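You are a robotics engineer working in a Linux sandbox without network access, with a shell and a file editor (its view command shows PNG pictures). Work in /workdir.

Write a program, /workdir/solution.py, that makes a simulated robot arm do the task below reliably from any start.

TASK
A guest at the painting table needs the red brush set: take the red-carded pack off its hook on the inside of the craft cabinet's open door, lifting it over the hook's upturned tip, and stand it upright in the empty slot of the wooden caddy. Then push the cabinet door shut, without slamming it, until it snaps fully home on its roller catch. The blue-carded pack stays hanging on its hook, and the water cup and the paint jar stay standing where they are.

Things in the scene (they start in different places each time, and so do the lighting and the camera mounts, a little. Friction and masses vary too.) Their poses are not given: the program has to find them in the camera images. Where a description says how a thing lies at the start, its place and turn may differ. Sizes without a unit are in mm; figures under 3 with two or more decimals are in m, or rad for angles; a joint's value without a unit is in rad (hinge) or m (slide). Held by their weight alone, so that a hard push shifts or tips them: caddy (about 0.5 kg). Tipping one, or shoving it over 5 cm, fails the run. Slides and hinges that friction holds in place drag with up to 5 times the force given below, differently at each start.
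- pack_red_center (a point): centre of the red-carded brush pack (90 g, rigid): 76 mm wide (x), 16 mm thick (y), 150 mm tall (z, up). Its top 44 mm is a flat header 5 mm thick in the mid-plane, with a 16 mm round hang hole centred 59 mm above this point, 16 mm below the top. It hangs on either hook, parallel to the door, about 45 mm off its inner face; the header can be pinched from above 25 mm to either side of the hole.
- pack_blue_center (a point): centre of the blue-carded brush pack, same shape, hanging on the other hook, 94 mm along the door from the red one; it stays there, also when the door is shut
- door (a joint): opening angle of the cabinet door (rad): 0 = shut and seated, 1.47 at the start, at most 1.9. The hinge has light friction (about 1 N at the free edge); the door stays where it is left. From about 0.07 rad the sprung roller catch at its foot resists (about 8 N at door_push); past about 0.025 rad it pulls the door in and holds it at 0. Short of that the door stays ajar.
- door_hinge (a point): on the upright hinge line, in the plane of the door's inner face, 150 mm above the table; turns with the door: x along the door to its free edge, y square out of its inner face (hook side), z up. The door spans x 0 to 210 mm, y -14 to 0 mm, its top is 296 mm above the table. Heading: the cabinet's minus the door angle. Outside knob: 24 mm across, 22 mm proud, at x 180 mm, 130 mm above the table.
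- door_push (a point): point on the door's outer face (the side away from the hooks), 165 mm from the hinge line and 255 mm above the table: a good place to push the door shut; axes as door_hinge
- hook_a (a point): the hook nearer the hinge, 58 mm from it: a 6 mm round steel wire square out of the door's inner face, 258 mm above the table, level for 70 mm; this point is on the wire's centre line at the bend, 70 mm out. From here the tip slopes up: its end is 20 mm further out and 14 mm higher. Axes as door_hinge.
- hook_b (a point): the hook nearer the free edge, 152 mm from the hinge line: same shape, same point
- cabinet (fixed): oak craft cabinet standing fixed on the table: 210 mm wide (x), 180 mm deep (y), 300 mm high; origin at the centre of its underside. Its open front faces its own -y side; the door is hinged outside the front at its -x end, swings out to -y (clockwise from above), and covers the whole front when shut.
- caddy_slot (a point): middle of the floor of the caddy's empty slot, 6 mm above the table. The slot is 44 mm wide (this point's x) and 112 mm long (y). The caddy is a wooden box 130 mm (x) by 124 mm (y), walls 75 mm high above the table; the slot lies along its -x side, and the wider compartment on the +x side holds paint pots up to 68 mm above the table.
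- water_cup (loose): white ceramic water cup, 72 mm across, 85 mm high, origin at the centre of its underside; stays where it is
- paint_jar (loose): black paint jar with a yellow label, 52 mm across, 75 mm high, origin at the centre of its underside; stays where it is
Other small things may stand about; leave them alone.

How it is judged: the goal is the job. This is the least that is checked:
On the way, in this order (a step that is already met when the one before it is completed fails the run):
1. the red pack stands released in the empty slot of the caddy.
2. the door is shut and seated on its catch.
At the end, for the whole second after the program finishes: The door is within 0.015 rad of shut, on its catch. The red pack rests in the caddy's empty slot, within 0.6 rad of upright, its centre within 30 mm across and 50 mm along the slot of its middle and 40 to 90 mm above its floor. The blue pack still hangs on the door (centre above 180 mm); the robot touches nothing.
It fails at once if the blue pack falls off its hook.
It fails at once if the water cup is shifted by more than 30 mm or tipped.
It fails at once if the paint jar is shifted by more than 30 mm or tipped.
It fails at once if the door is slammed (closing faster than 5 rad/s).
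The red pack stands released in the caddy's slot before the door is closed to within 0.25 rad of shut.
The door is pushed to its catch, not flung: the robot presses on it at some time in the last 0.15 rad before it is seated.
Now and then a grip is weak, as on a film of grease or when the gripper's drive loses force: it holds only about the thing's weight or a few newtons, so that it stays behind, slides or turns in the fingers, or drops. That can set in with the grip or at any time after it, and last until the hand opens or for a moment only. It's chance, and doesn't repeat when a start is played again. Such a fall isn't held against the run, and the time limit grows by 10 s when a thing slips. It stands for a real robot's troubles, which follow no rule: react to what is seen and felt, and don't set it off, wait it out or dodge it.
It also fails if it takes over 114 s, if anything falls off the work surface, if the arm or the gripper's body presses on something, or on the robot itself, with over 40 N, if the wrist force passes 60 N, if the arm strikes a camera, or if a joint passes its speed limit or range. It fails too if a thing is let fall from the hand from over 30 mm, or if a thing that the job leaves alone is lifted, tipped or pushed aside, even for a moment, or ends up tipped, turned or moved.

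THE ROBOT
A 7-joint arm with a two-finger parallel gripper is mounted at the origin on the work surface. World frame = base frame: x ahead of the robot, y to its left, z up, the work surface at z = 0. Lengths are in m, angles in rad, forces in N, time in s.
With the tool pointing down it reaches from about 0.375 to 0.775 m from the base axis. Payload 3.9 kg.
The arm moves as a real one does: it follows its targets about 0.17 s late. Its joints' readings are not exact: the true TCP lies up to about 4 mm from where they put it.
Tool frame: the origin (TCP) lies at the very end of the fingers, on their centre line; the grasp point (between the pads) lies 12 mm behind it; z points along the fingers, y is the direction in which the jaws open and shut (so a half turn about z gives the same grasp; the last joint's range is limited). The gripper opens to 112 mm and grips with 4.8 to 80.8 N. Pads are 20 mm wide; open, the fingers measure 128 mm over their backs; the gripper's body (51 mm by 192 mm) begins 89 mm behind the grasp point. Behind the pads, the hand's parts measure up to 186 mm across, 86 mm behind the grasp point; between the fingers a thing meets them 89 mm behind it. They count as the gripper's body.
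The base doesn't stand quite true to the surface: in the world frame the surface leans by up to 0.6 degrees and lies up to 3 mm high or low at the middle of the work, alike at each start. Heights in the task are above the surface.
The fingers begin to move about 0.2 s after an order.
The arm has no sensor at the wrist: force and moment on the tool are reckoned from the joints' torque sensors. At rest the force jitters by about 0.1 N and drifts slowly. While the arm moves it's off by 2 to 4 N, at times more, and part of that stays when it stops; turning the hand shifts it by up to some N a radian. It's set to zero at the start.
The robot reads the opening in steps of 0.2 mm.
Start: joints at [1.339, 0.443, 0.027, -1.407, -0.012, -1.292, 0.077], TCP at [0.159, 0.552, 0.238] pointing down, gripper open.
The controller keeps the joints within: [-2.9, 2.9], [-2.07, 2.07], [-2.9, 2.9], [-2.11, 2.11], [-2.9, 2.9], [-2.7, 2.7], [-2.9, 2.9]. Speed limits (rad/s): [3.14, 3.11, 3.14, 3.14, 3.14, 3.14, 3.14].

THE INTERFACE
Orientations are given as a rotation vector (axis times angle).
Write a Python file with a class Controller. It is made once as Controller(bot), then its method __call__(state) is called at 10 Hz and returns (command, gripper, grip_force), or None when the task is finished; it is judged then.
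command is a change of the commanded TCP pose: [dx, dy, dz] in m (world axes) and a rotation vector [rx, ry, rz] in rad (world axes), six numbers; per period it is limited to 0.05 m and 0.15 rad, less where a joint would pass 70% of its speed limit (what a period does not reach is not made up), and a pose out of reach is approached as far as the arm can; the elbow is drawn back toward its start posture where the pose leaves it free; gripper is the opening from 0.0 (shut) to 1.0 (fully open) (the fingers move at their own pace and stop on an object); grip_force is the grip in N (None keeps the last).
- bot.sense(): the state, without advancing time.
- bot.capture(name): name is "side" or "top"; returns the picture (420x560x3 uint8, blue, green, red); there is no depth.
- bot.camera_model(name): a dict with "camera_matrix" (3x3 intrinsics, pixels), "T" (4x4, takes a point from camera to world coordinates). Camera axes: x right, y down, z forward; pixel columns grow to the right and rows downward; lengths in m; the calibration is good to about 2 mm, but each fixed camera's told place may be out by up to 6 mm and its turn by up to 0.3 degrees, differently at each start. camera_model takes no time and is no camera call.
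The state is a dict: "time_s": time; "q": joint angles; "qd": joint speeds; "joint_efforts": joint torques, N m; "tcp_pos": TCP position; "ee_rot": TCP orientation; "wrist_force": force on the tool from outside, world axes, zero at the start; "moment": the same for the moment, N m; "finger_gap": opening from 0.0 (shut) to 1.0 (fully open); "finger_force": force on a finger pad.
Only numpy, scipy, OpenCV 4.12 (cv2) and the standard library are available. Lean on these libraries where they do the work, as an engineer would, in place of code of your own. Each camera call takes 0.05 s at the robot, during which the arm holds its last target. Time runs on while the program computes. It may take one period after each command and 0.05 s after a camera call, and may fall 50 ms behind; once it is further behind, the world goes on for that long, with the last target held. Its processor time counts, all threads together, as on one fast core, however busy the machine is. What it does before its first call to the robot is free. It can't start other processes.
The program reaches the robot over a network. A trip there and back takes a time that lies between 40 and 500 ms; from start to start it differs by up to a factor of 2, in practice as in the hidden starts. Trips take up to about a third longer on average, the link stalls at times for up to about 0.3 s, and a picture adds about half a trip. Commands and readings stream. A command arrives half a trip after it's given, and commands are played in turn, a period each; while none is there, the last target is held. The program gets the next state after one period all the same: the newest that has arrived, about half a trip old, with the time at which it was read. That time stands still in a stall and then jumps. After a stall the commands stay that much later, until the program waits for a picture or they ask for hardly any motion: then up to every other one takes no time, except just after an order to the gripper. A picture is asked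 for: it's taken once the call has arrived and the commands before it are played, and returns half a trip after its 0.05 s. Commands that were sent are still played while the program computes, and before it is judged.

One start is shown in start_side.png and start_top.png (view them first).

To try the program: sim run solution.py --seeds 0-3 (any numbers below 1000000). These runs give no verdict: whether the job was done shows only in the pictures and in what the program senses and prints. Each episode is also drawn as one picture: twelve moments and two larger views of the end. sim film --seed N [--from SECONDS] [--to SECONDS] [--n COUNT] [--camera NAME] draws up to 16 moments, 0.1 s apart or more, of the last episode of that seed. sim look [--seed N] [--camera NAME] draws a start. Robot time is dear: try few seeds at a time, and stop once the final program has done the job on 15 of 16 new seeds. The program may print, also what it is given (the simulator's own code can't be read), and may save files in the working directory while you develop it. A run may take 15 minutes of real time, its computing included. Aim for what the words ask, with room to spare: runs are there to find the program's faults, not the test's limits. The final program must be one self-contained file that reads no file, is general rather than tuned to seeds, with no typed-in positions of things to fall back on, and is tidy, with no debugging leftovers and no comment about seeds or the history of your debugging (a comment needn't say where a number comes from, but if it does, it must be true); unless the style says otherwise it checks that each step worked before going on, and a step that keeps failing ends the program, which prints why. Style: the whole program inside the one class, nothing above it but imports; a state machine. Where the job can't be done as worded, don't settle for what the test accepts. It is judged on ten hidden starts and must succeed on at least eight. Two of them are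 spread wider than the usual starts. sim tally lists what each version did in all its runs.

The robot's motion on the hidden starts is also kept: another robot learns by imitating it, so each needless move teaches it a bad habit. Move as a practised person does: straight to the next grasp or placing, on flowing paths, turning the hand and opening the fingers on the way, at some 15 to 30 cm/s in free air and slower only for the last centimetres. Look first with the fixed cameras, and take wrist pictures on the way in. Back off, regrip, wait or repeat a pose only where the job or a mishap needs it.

View /workdir/start_side.png

View /workdir/start_top.png

```bash
cd /workdir; ls -la; sim --help; sim run --help; sim look --help; sim film --help; python3 -c "import cv2,scipy,numpy;print(cv2.__version__,scipy.__version__,numpy.__version__)"; nproc
```

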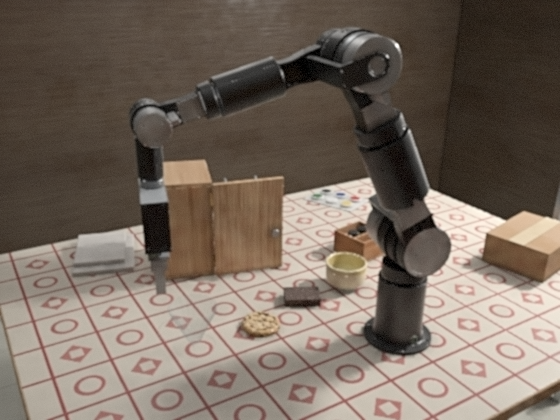

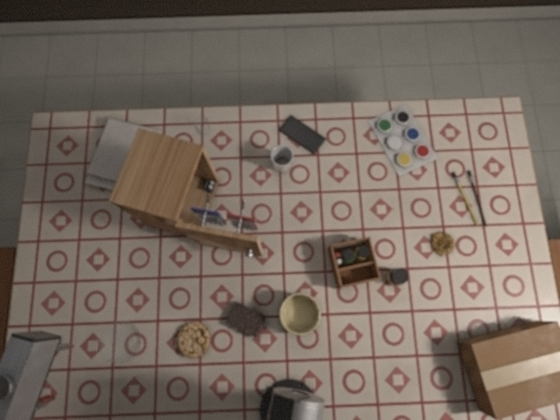

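```text
total 660
drwxr-xr-x  3 agent agent   4096 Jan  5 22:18 .
drwxr-xr-x 23 root  root    4096 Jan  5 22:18 ..
drwxr-xr-x  2 agent agent   4096 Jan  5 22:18 pics
-rw-r--r--  1 agent agent 351368 Jan  1  1970 start_side.png
-rw-r--r--  1 agent agent 308778 Jan  1  1970 start_top.png
usage: sim [-h] {run,look,film,tally} ...

positional arguments:
  {run,look,film,tally}

options:
  -h, --help            show this help message and exit
usage: sim run [-h] [--seeds SEEDS] [--film] program

positional arguments:
  program

options:
  -h, --help     show this help message and exit
  --seeds SEEDS
  --film
usage: sim look [-h] [--seed SEED] [--camera CAMERA]

options:
  -h, --help       show this help message and exit
  --seed SEED
  --camera CAMERA
usage: sim film [-h] [--seed SEED] [--from START] [--to STOP] [--n N]
                [--camera CAMERA]

options:
  -h, --help       show this help message and exit
  --seed SEED
  --from START
  --to STOP
  --n N
  --camera CAMERA
4.12.0 1.16.1 2.3.5
4
```

```bash
cd /workdir; for s in 0 1 2 3; do sim look --seed $s; done; sim look --seed 0 --camera top; sim look --seed 0 --camera wrist; ls -la pics; sim tally
```

```text
picture: /workdir/pics/look_1.png
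picture: /workdir/pics/look_2.png
picture: /workdir/pics/look_3.png
picture: /workdir/pics/look_4.png
picture: /workdir/pics/look_5.png
total 1700
drwxr-xr-x 2 agent agent   4096 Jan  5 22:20 .
drwxr-xr-x 3 agent agent   4096 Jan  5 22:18 ..
-rw-r--r-- 1 agent agent 358126 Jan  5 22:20 look_1.png
-rw-r--r-- 1 agent agent 352435 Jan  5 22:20 look_2.png
-rw-r--r-- 1 agent agent 350854 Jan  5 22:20 look_3.png
-rw-r--r-- 1 agent agent 354374 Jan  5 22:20 look_4.png
-rw-r--r-- 1 agent agent 304279 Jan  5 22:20 look_5.png
no runs yet
refused: cameras: side, top
```

```bash
cd /workdir; for s in 1 2 3 4 5 6 7 8 9 10 11; do sim look --seed $s --camera top; done; python3 -c "
import cv2,numpy as np
im=[cv2.imread(f'pics/look_{i}.png') for i in range(5,17)]
print(im[0].shape)
cv2.imwrite('m.png',np.vstack([np.hstack(im[i:i+3]) for i in range(0,12,3)]))
im=[cv2.imread(f'pics/look_{i}.png') for i in range(1,5)]
cv2.imwrite('m2.png',np.vstack([np.hstack(im[i:i+2]) for i in range(0,4,2)]))
"
```

View /workdir/m.png

View /workdir/m2.png

```text
picture: /workdir/pics/look_7.png
picture: /workdir/pics/look_8.png
picture: /workdir/pics/look_9.png
picture: /workdir/pics/look_10.png
picture: /workdir/pics/look_11.png
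picture: /workdir/pics/look_12.png
picture: /workdir/pics/look_13.png
picture: /workdir/pics/look_14.png
picture: /workdir/pics/look_15.png
picture: /workdir/pics/look_16.png
picture: /workdir/pics/look_17.png
(420, 560, 3)
[ WARN:0@0.013] global loadsave.cpp:275 findDecoder imread_('pics/look_6.png'): can't open/read file: check file path/integrity
Traceback (most recent call last):
  File "<string>", line 5, in <module>
    cv2.imwrite('m.png',np.vstack([np.hstack(im[i:i+3]) for i in range(0,12,3)]))
                                   ~~~~~~~~~^^^^^^^^^^^
ValueError: all the input arrays must have same number of dimensions, but the array at index 0 has 3 dimension(s) and the array at index 1 has 1 dimension(s)
```

```text
The path /workdir/m.png does not exist. Please provide a valid path.
```

```text
The path /workdir/m2.png does not exist. Please provide a valid path.
```

```bash
cd /workdir; python3 -c "
import cv2,numpy as np
im=[cv2.imread(f'pics/look_{i}.png') for i in [5]+list(range(7,18))]
print(im[0].shape)
cv2.imwrite('m.png',np.vstack([np.hstack(im[i:i+3]) for i in range(0,12,3)]))
im=[cv2.imread(f'pics/look_{i}.png') for i in range(1,5)]
cv2.imwrite('m2.png',np.vstack([np.hstack(im[i:i+2]) for i in range(0,4,2)]))
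"
```

View /workdir/m.png

View /workdir/m2.png

```text
(420, 560, 3)
```

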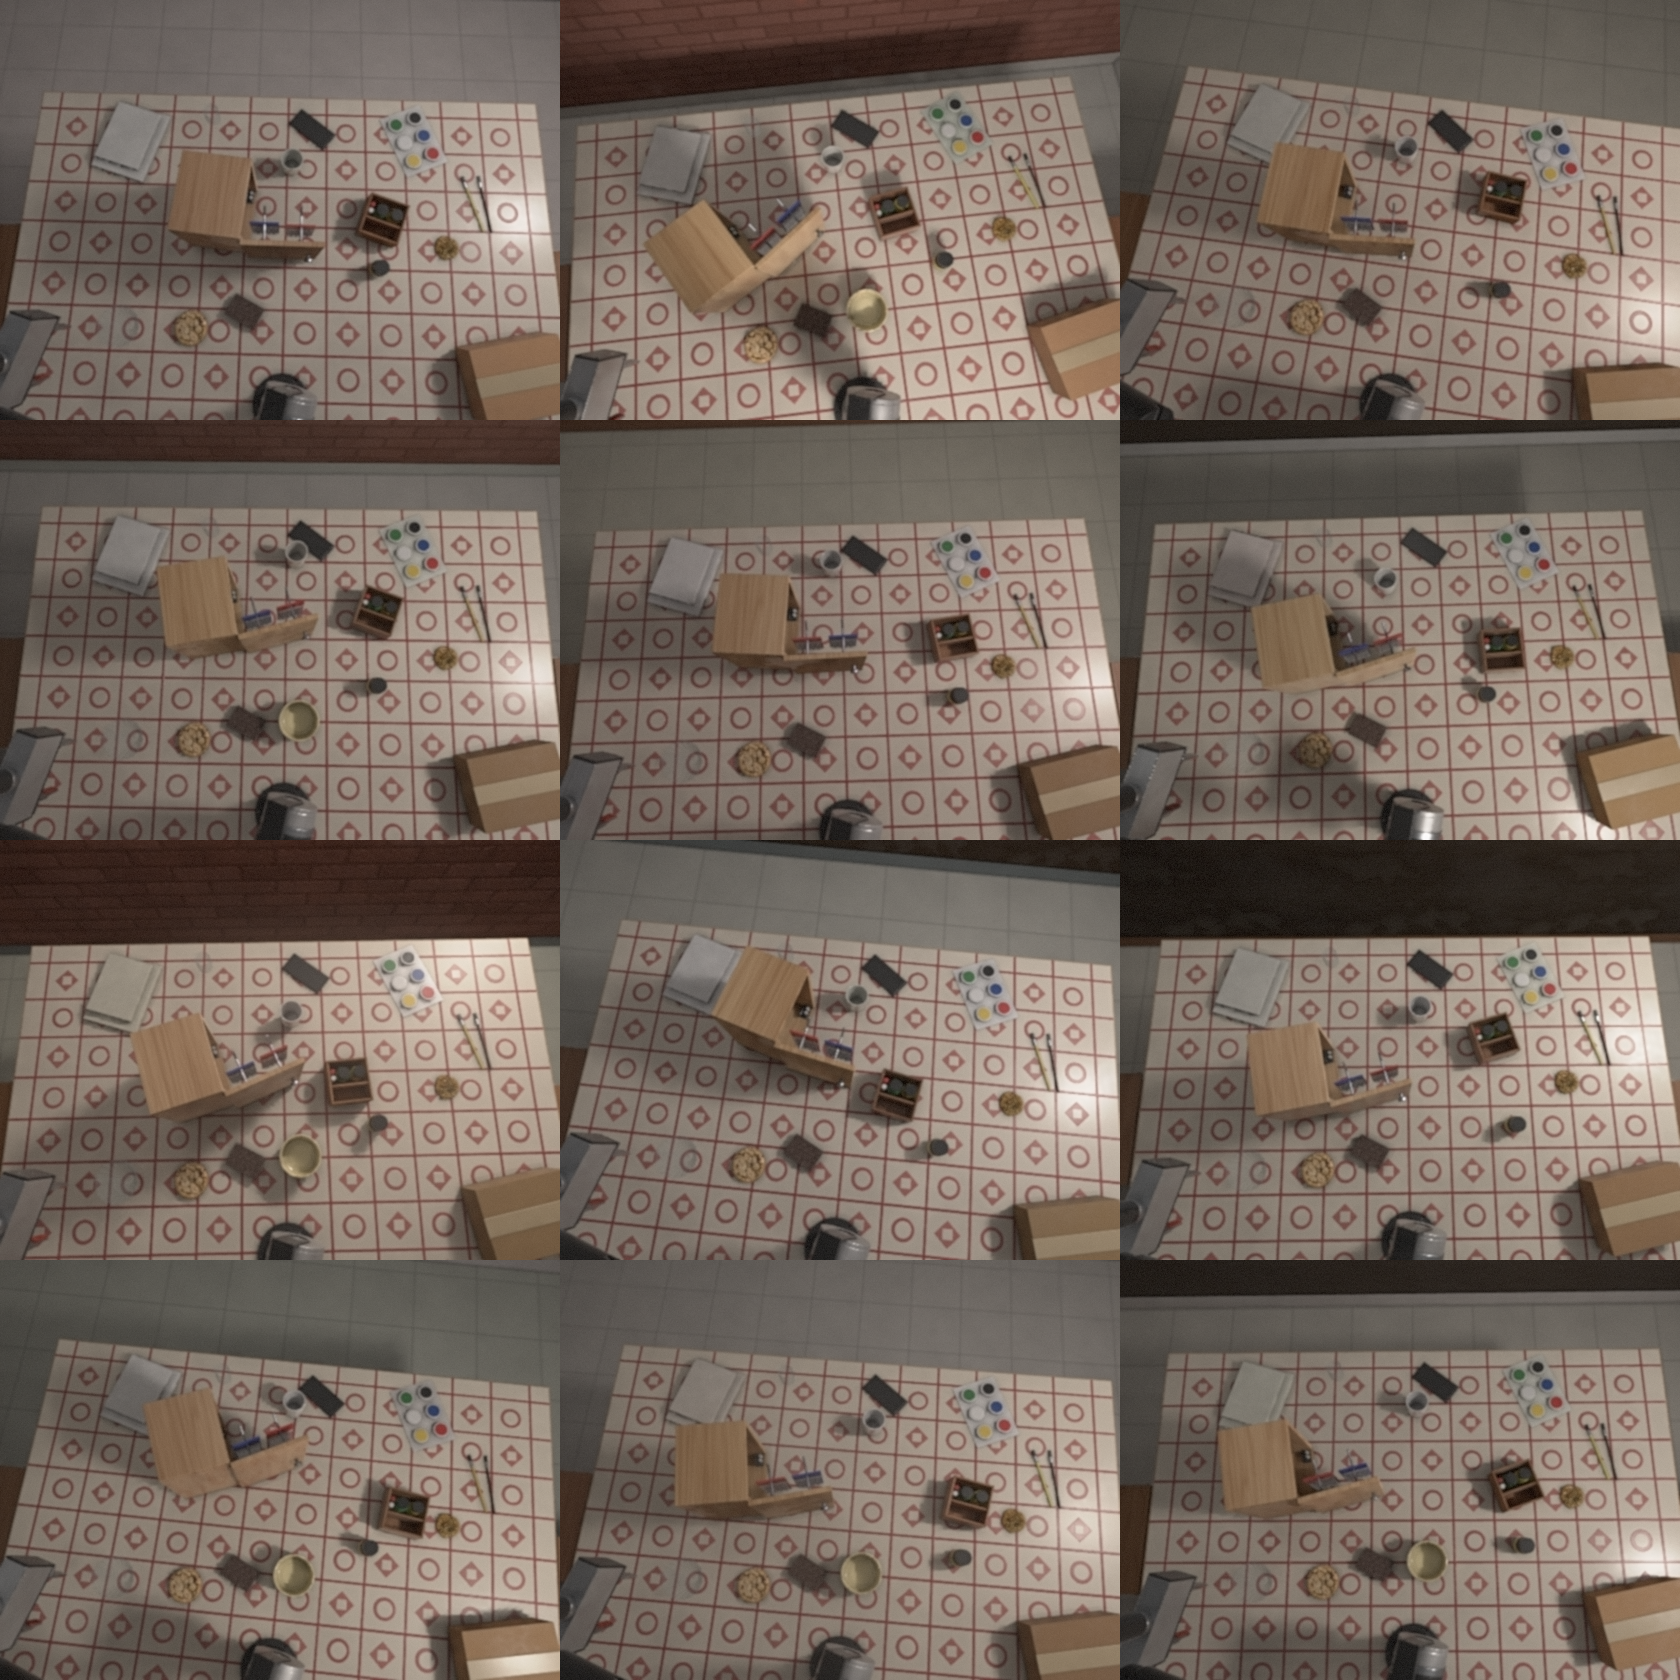

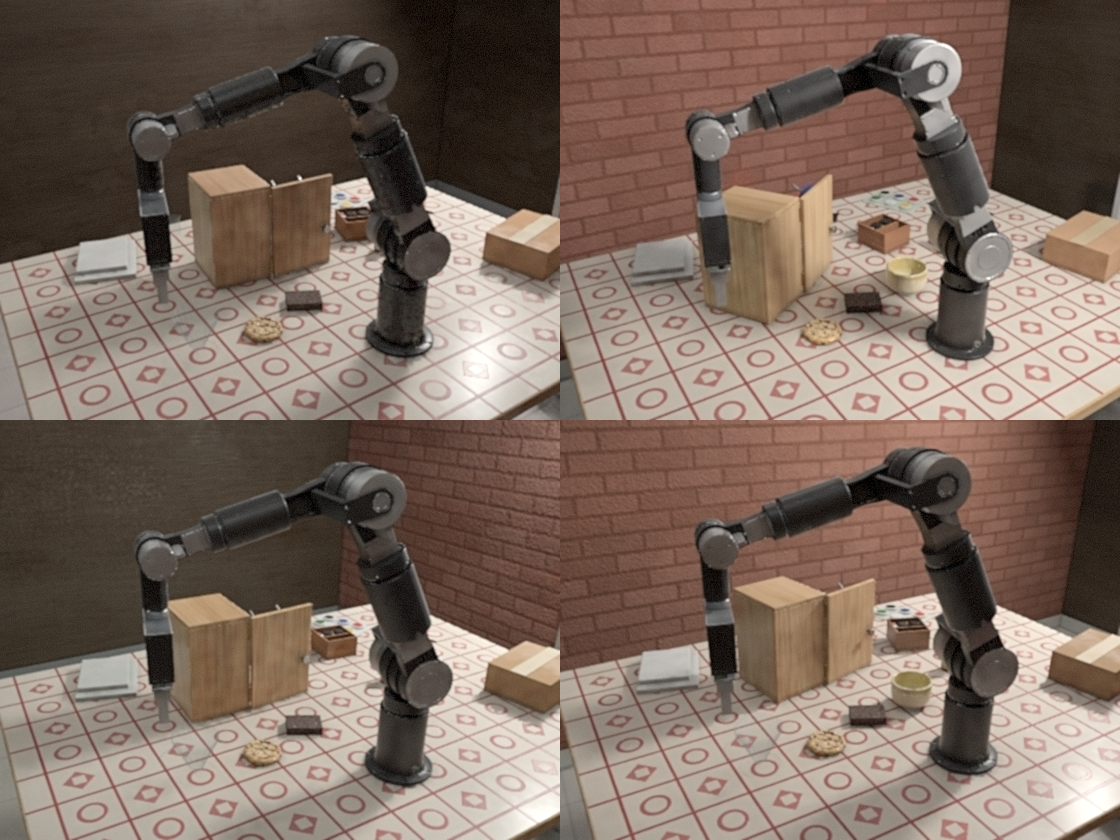

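```bash
cd /workdir; mkdir -p data; cat > probe.py <<'E'
import numpy as np, pickle, time
class Controller:
    def __init__(s,bot): s.bot=bot
    def __call__(s,st):
        b=s.bot; d={'st':st}
        for n in('top','side'):
            d[n+'_m']=b.camera_model(n); d[n]=[]
            for i in range(2):
                d[n].append(b.capture(n)); print(n,b.sense()['time_s'])
        key='%08d'%(int(abs(np.array(d['top_m']['T'])[0,3])*1e8))
        pickle.dump(d,open('/workdir/data/%s.pkl'%key,'wb'))
        print('KEY',key); print(st); print(d['top_m'],d['side_m'])
        return None
E
time sim run probe.py --seeds 0-1; ls data
```

```text
seed 0: ran (3.59 s)
  peaks (forces smoothed over 0.04 s; joint_speed as a share of its limit): {'wrist_N': 0.04, 'joint_speed': 0.0}
  printed:
    top 0.425
    top 0.9667
    side 1.525
    side 2.1167
    KEY 29058941
    {'time_s': 0.0, 'q': array([ 1.33888698,  0.4435179 ,  0.02750108, -1.40802332, -0.01210062,
           -1.29162401,  0.0770182 ]), 'qd': array([-0.00095053, -0.00033722, -0.00080487,  0.00042632,  0.00021802,
            0.00148189,  0.00025321]), 'joint_efforts': array([ 8.90519940e-02, -4.09667648e+01, -1.46332929e+00,  1.30137937e+01,
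           -7.17945043e-01, -3.85104111e-03,  9.31237884e-03]), 'tcp_pos': array([0.1591839 , 0.55213995, 0.23783477]), 'ee_rot': array([ 2.50974864e+00,  1.88831642e+00, -1.83609612e-03]), 'wrist_force': array([0., 0., 0.]), 'moment': array([-0.00301075, -0.00194746, -0.00452864]), 'finger_force': 0.0, 'finger_gap': 0.9996877787689562}
    {'camera_matrix': array([[409.15600927,   0.        , 280.87231723],
           [  0.        , 409.15600927, 208.71922733],
           [  0.        ,   0.        ,   1.        ]]), 'T': array([[ 0.02183155, -0.97500532,  0.22110633,  0.29058941],
           [-0.99975879, -0.02182105,  0.00249042,  0.01218303],
           [ 0.0023966 , -0.22110736, -0.97524653,  1.29233045],
           [ 0.        ,  0.        ,  0.        ,  1.        ]])} {'camera_matrix': array([[562.92923063,   0.        , 280.17682616],
           [  0.        , 562.92923063, 207.33089349],
           [  0.        ,   0.        ,   1.        ]]), 'T': array([[-0.52275288, -0.32736916,  0.78712061, -0.86637702],
           [-0.8524182 ,  0.21222576, -0.47785294,  0.8739855 ],
           [-0.01061295, -0.92075494, -0.38999706,  0.85790153],
           [ 0.        ,  0.        ,  0.        ,  1.        ]])}
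seed 1: ran (3.62 s)
  peaks (forces smoothed over 0.04 s; joint_speed as a share of its limit): {'wrist_N': 0.04, 'joint_speed': 0.0}
  printed:
    top 0.3917
    top 0.9583
    side 1.5333
    side 2.1417
    KEY 29000521
    {'time_s': 0.0, 'q': array([ 1.33889872,  0.44352866,  0.0274847 , -1.40803501, -0.0120973 ,
           -1.29159295,  0.076995  ]), 'qd': array([-8.06483372e-04,  2.86156616e-05,  1.07455196e-03,  1.27851646e-03,
            3.41669328e-04,  7.34156771e-04,  5.35436208e-04]), 'joint_efforts': array([ 9.04119879e-02, -4.09566452e+01, -1.45846440e+00,  1.30258400e+01,
           -7.08930590e-01,  3.56120356e-05,  9.15393239e-03]), 'tcp_pos': array([0.15918545, 0.55214354, 0.23782483]), 'ee_rot': array([ 2.50973272e+00,  1.88834251e+00, -1.82256853e-03]), 'wrist_force': array([0., 0., 0.]), 'moment': array([ 0.00446891, -0.01022465,  0.00302507]), 'finger_force': 0.0, 'finger_gap': 0.9996877787689562}
    {'camera_matrix': array([[409.15600927,   0.        , 280.87231723],
           [  0.        , 409.15600927, 208.71922733],
           [  0.        ,   0.        ,   1.        ]]), 'T': array([[-0.11137357, -0.96739762,  0.22745938,  0.29000521],
           [-0.99377392,  0.10911957, -0.02250131,  0.03288413],
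           [-0.00305255, -0.22854925, -0.97352757,  1.27424498],
           [ 0.        ,  0.        ,  0.        ,  1.        ]])} {'camera_matrix': array([[562.92923063,   0.        , 280.17682616],
           [  0.        , 562.92923063, 207.33089349],
           [  0.        ,   0.        ,   1.        ]]), 'T': array([[-0.52764743, -0.32502979,  0.78482089, -0.84988592],
           [-0.84944074,  0.20864616, -0.48468258,  0.87142609],
           [-0.00621359, -0.92240036, -0.38618515,  0.85377171],
           [ 0.        ,  0.        ,  0.        ,  1.        ]])}
2 run
29000521.pkl
29058941.pkl

real	0m3.649s
user	0m0.021s
sys	0m0.009s
```

```bash
cd /workdir; mv data/29058941.pkl data/s0.pkl; mv data/29000521.pkl data/s1.pkl; sed -i 's/range(2)/range(1)/; s/; print(st).*//' probe.py; sim run probe.py --seeds 2-29 > log.txt; awk '/^seed/{s=$2; sub(":","",s)} /KEY/{print "mv data/"$2".pkl data/s"s".pkl"}' log.txt | sh; grep -E "^seed" log.txt; tail -3 log.txt; python3 -c "
import cv2,numpy as np,pickle
ims=[]
for s in (0,1,4,7):
    d=pickle.load(open(f'data/s{s}.pkl','rb'))
    ims.append(cv2.resize(d['top'][0][120:320,120:440],None,fx=3,fy=3,interpolation=cv2.INTER_CUBIC))
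cv2.imwrite('m.png',np.vstack([np.hstack(ims[:2]),np.hstack(ims[2:])]))
"
```

View /workdir/m.png

```text
seed 2: ran (2.18 s)
seed 3: ran (1.98 s)
seed 4: ran (2.51 s)
seed 5: ran (2.12 s)
seed 6: ran (2.28 s)
seed 7: ran (2.11 s)
seed 8: ran (2.34 s)
seed 9: ran (2.24 s)
seed 10: ran (2.54 s)
seed 11: ran (2.06 s)
seed 12: ran (2.56 s)
seed 13: ran (2.47 s)
seed 14: ran (2.38 s)
seed 15: ran (2.23 s)
seed 16: ran (2.04 s)
seed 17: ran (2.21 s)
seed 18: ran (2.16 s)
seed 19: ran (2.09 s)
seed 20: ran (2.16 s)
seed 21: ran (1.99 s)
seed 22: ran (2.22 s)
seed 23: ran (2.39 s)
seed 24: ran (2.53 s)
seed 25: ran (2.3 s)
seed 26: ran (2.34 s)
seed 27: ran (2.14 s)
seed 28: ran (2.18 s)
seed 29: ran (2.06 s)
    side 0.65
    KEY 31360597
28 run
```

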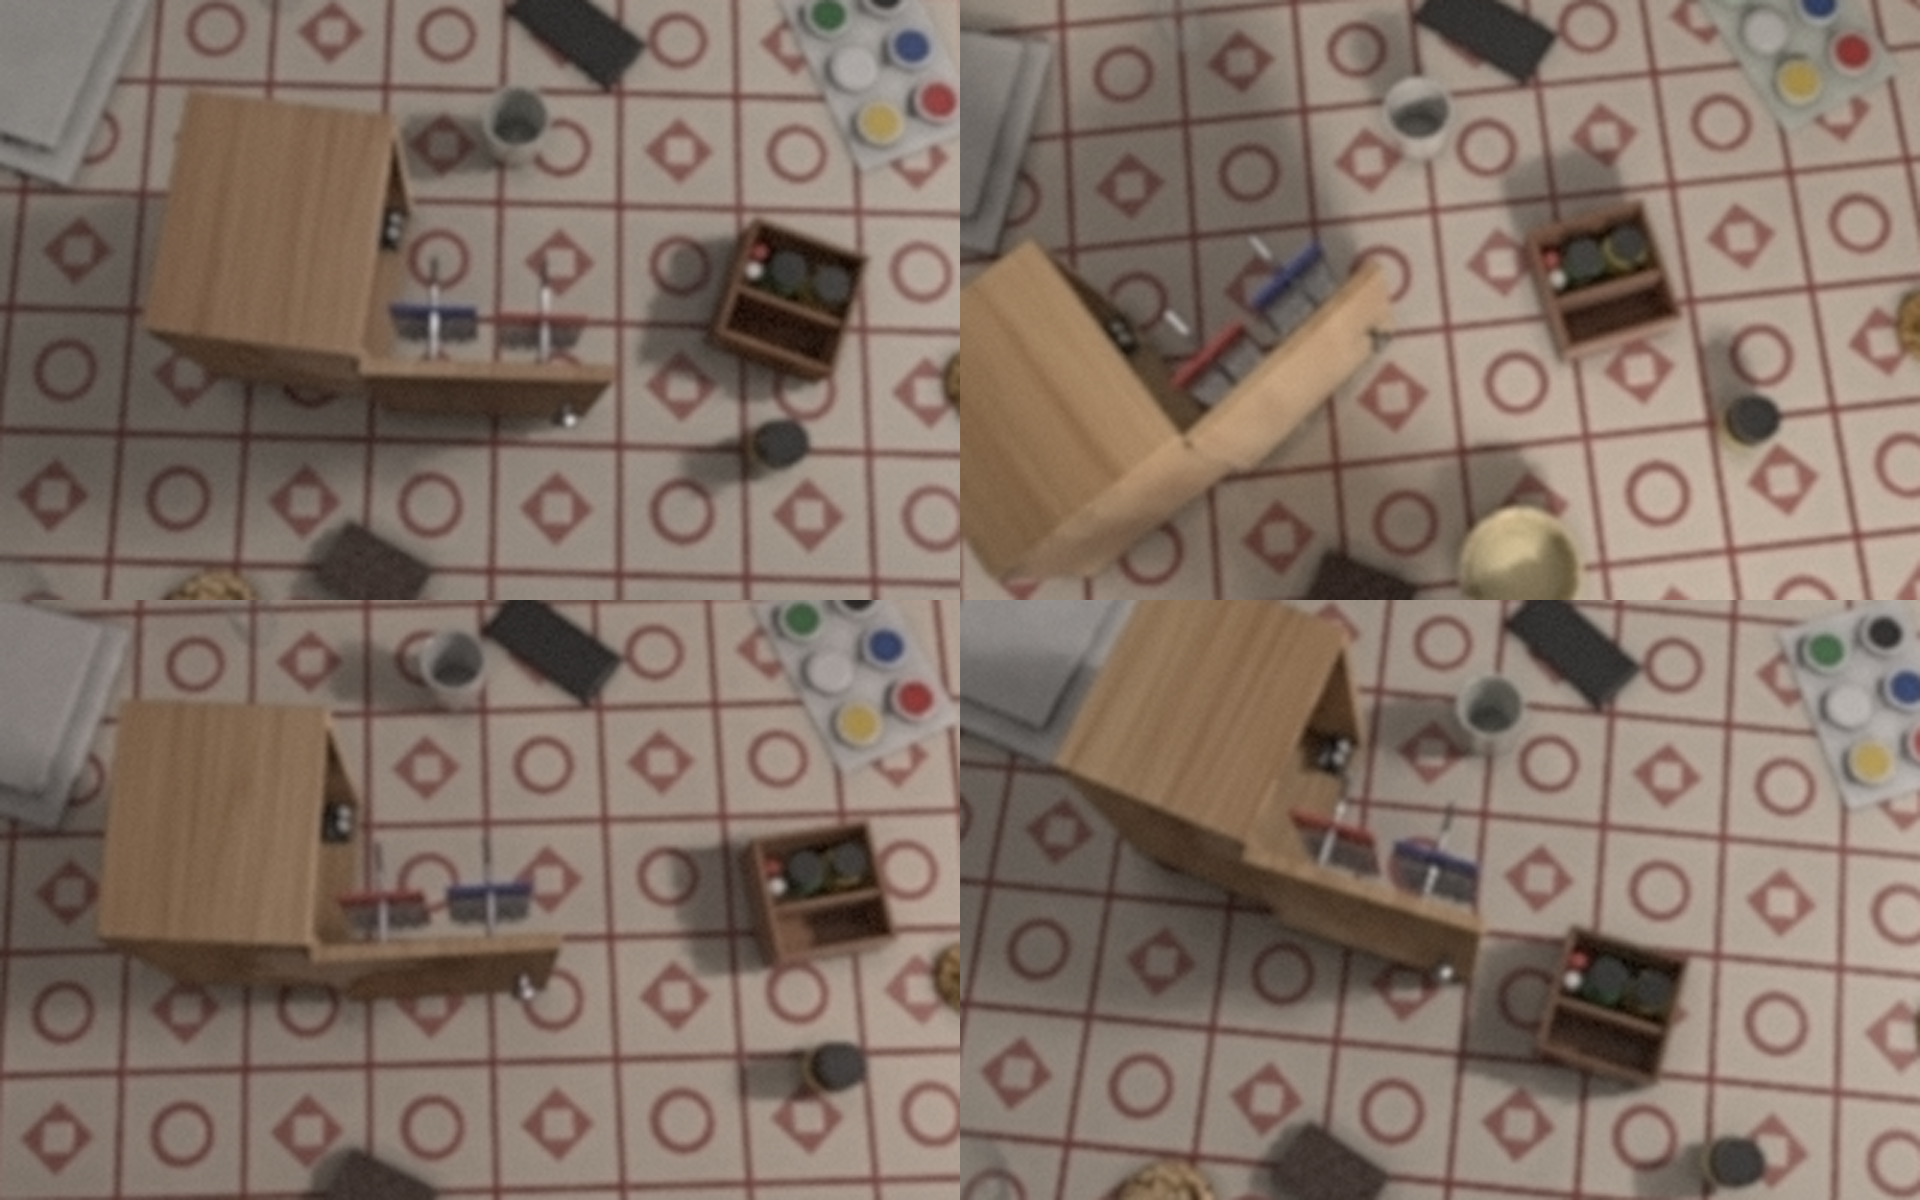

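```bash
cd /workdir; python3 -c "
import cv2,numpy as np,pickle
rows=[]
for s in (0,1,5,12):
    d=pickle.load(open(f'data/s{s}.pkl','rb'))
    im=d['top'][0]; L=np.log(cv2.GaussianBlur(im.astype(np.float32),(0,0),0.8)+4)
    a=np.clip((L[...,1]-L[...,0])*500,0,255).astype(np.uint8); b=np.clip((L[...,2]-L[...,1])*350,0,255).astype(np.uint8)
    rows.append(np.hstack([im,cv2.applyColorMap(a,cv2.COLORMAP_JET),cv2.applyColorMap(b,cv2.COLORMAP_JET)]))
cv2.imwrite('m.png',np.vstack(rows))
ims=[]
for s in (0,1,4,7):
    d=pickle.load(open(f'data/s{s}.pkl','rb'))
    ims.append(cv2.resize(d['side'][0][130:330,110:430],None,fx=3,fy=3,interpolation=cv2.INTER_CUBIC))
cv2.imwrite('m2.png',np.vstack([np.hstack(ims[:2]),np.hstack(ims[2:])]))
ims=[pickle.load(open(f'data/s{s}.pkl','rb'))['top'][0][80:340,90:490] for s in range(12,30)]
ims+=[ims[0]*0]*2
cv2.imwrite('m3.png',np.vstack([np.hstack(ims[i:i+4]) for i in range(0,20,4)]))
"
```

View /workdir/m.png

View /workdir/m2.png

View /workdir/m3.png

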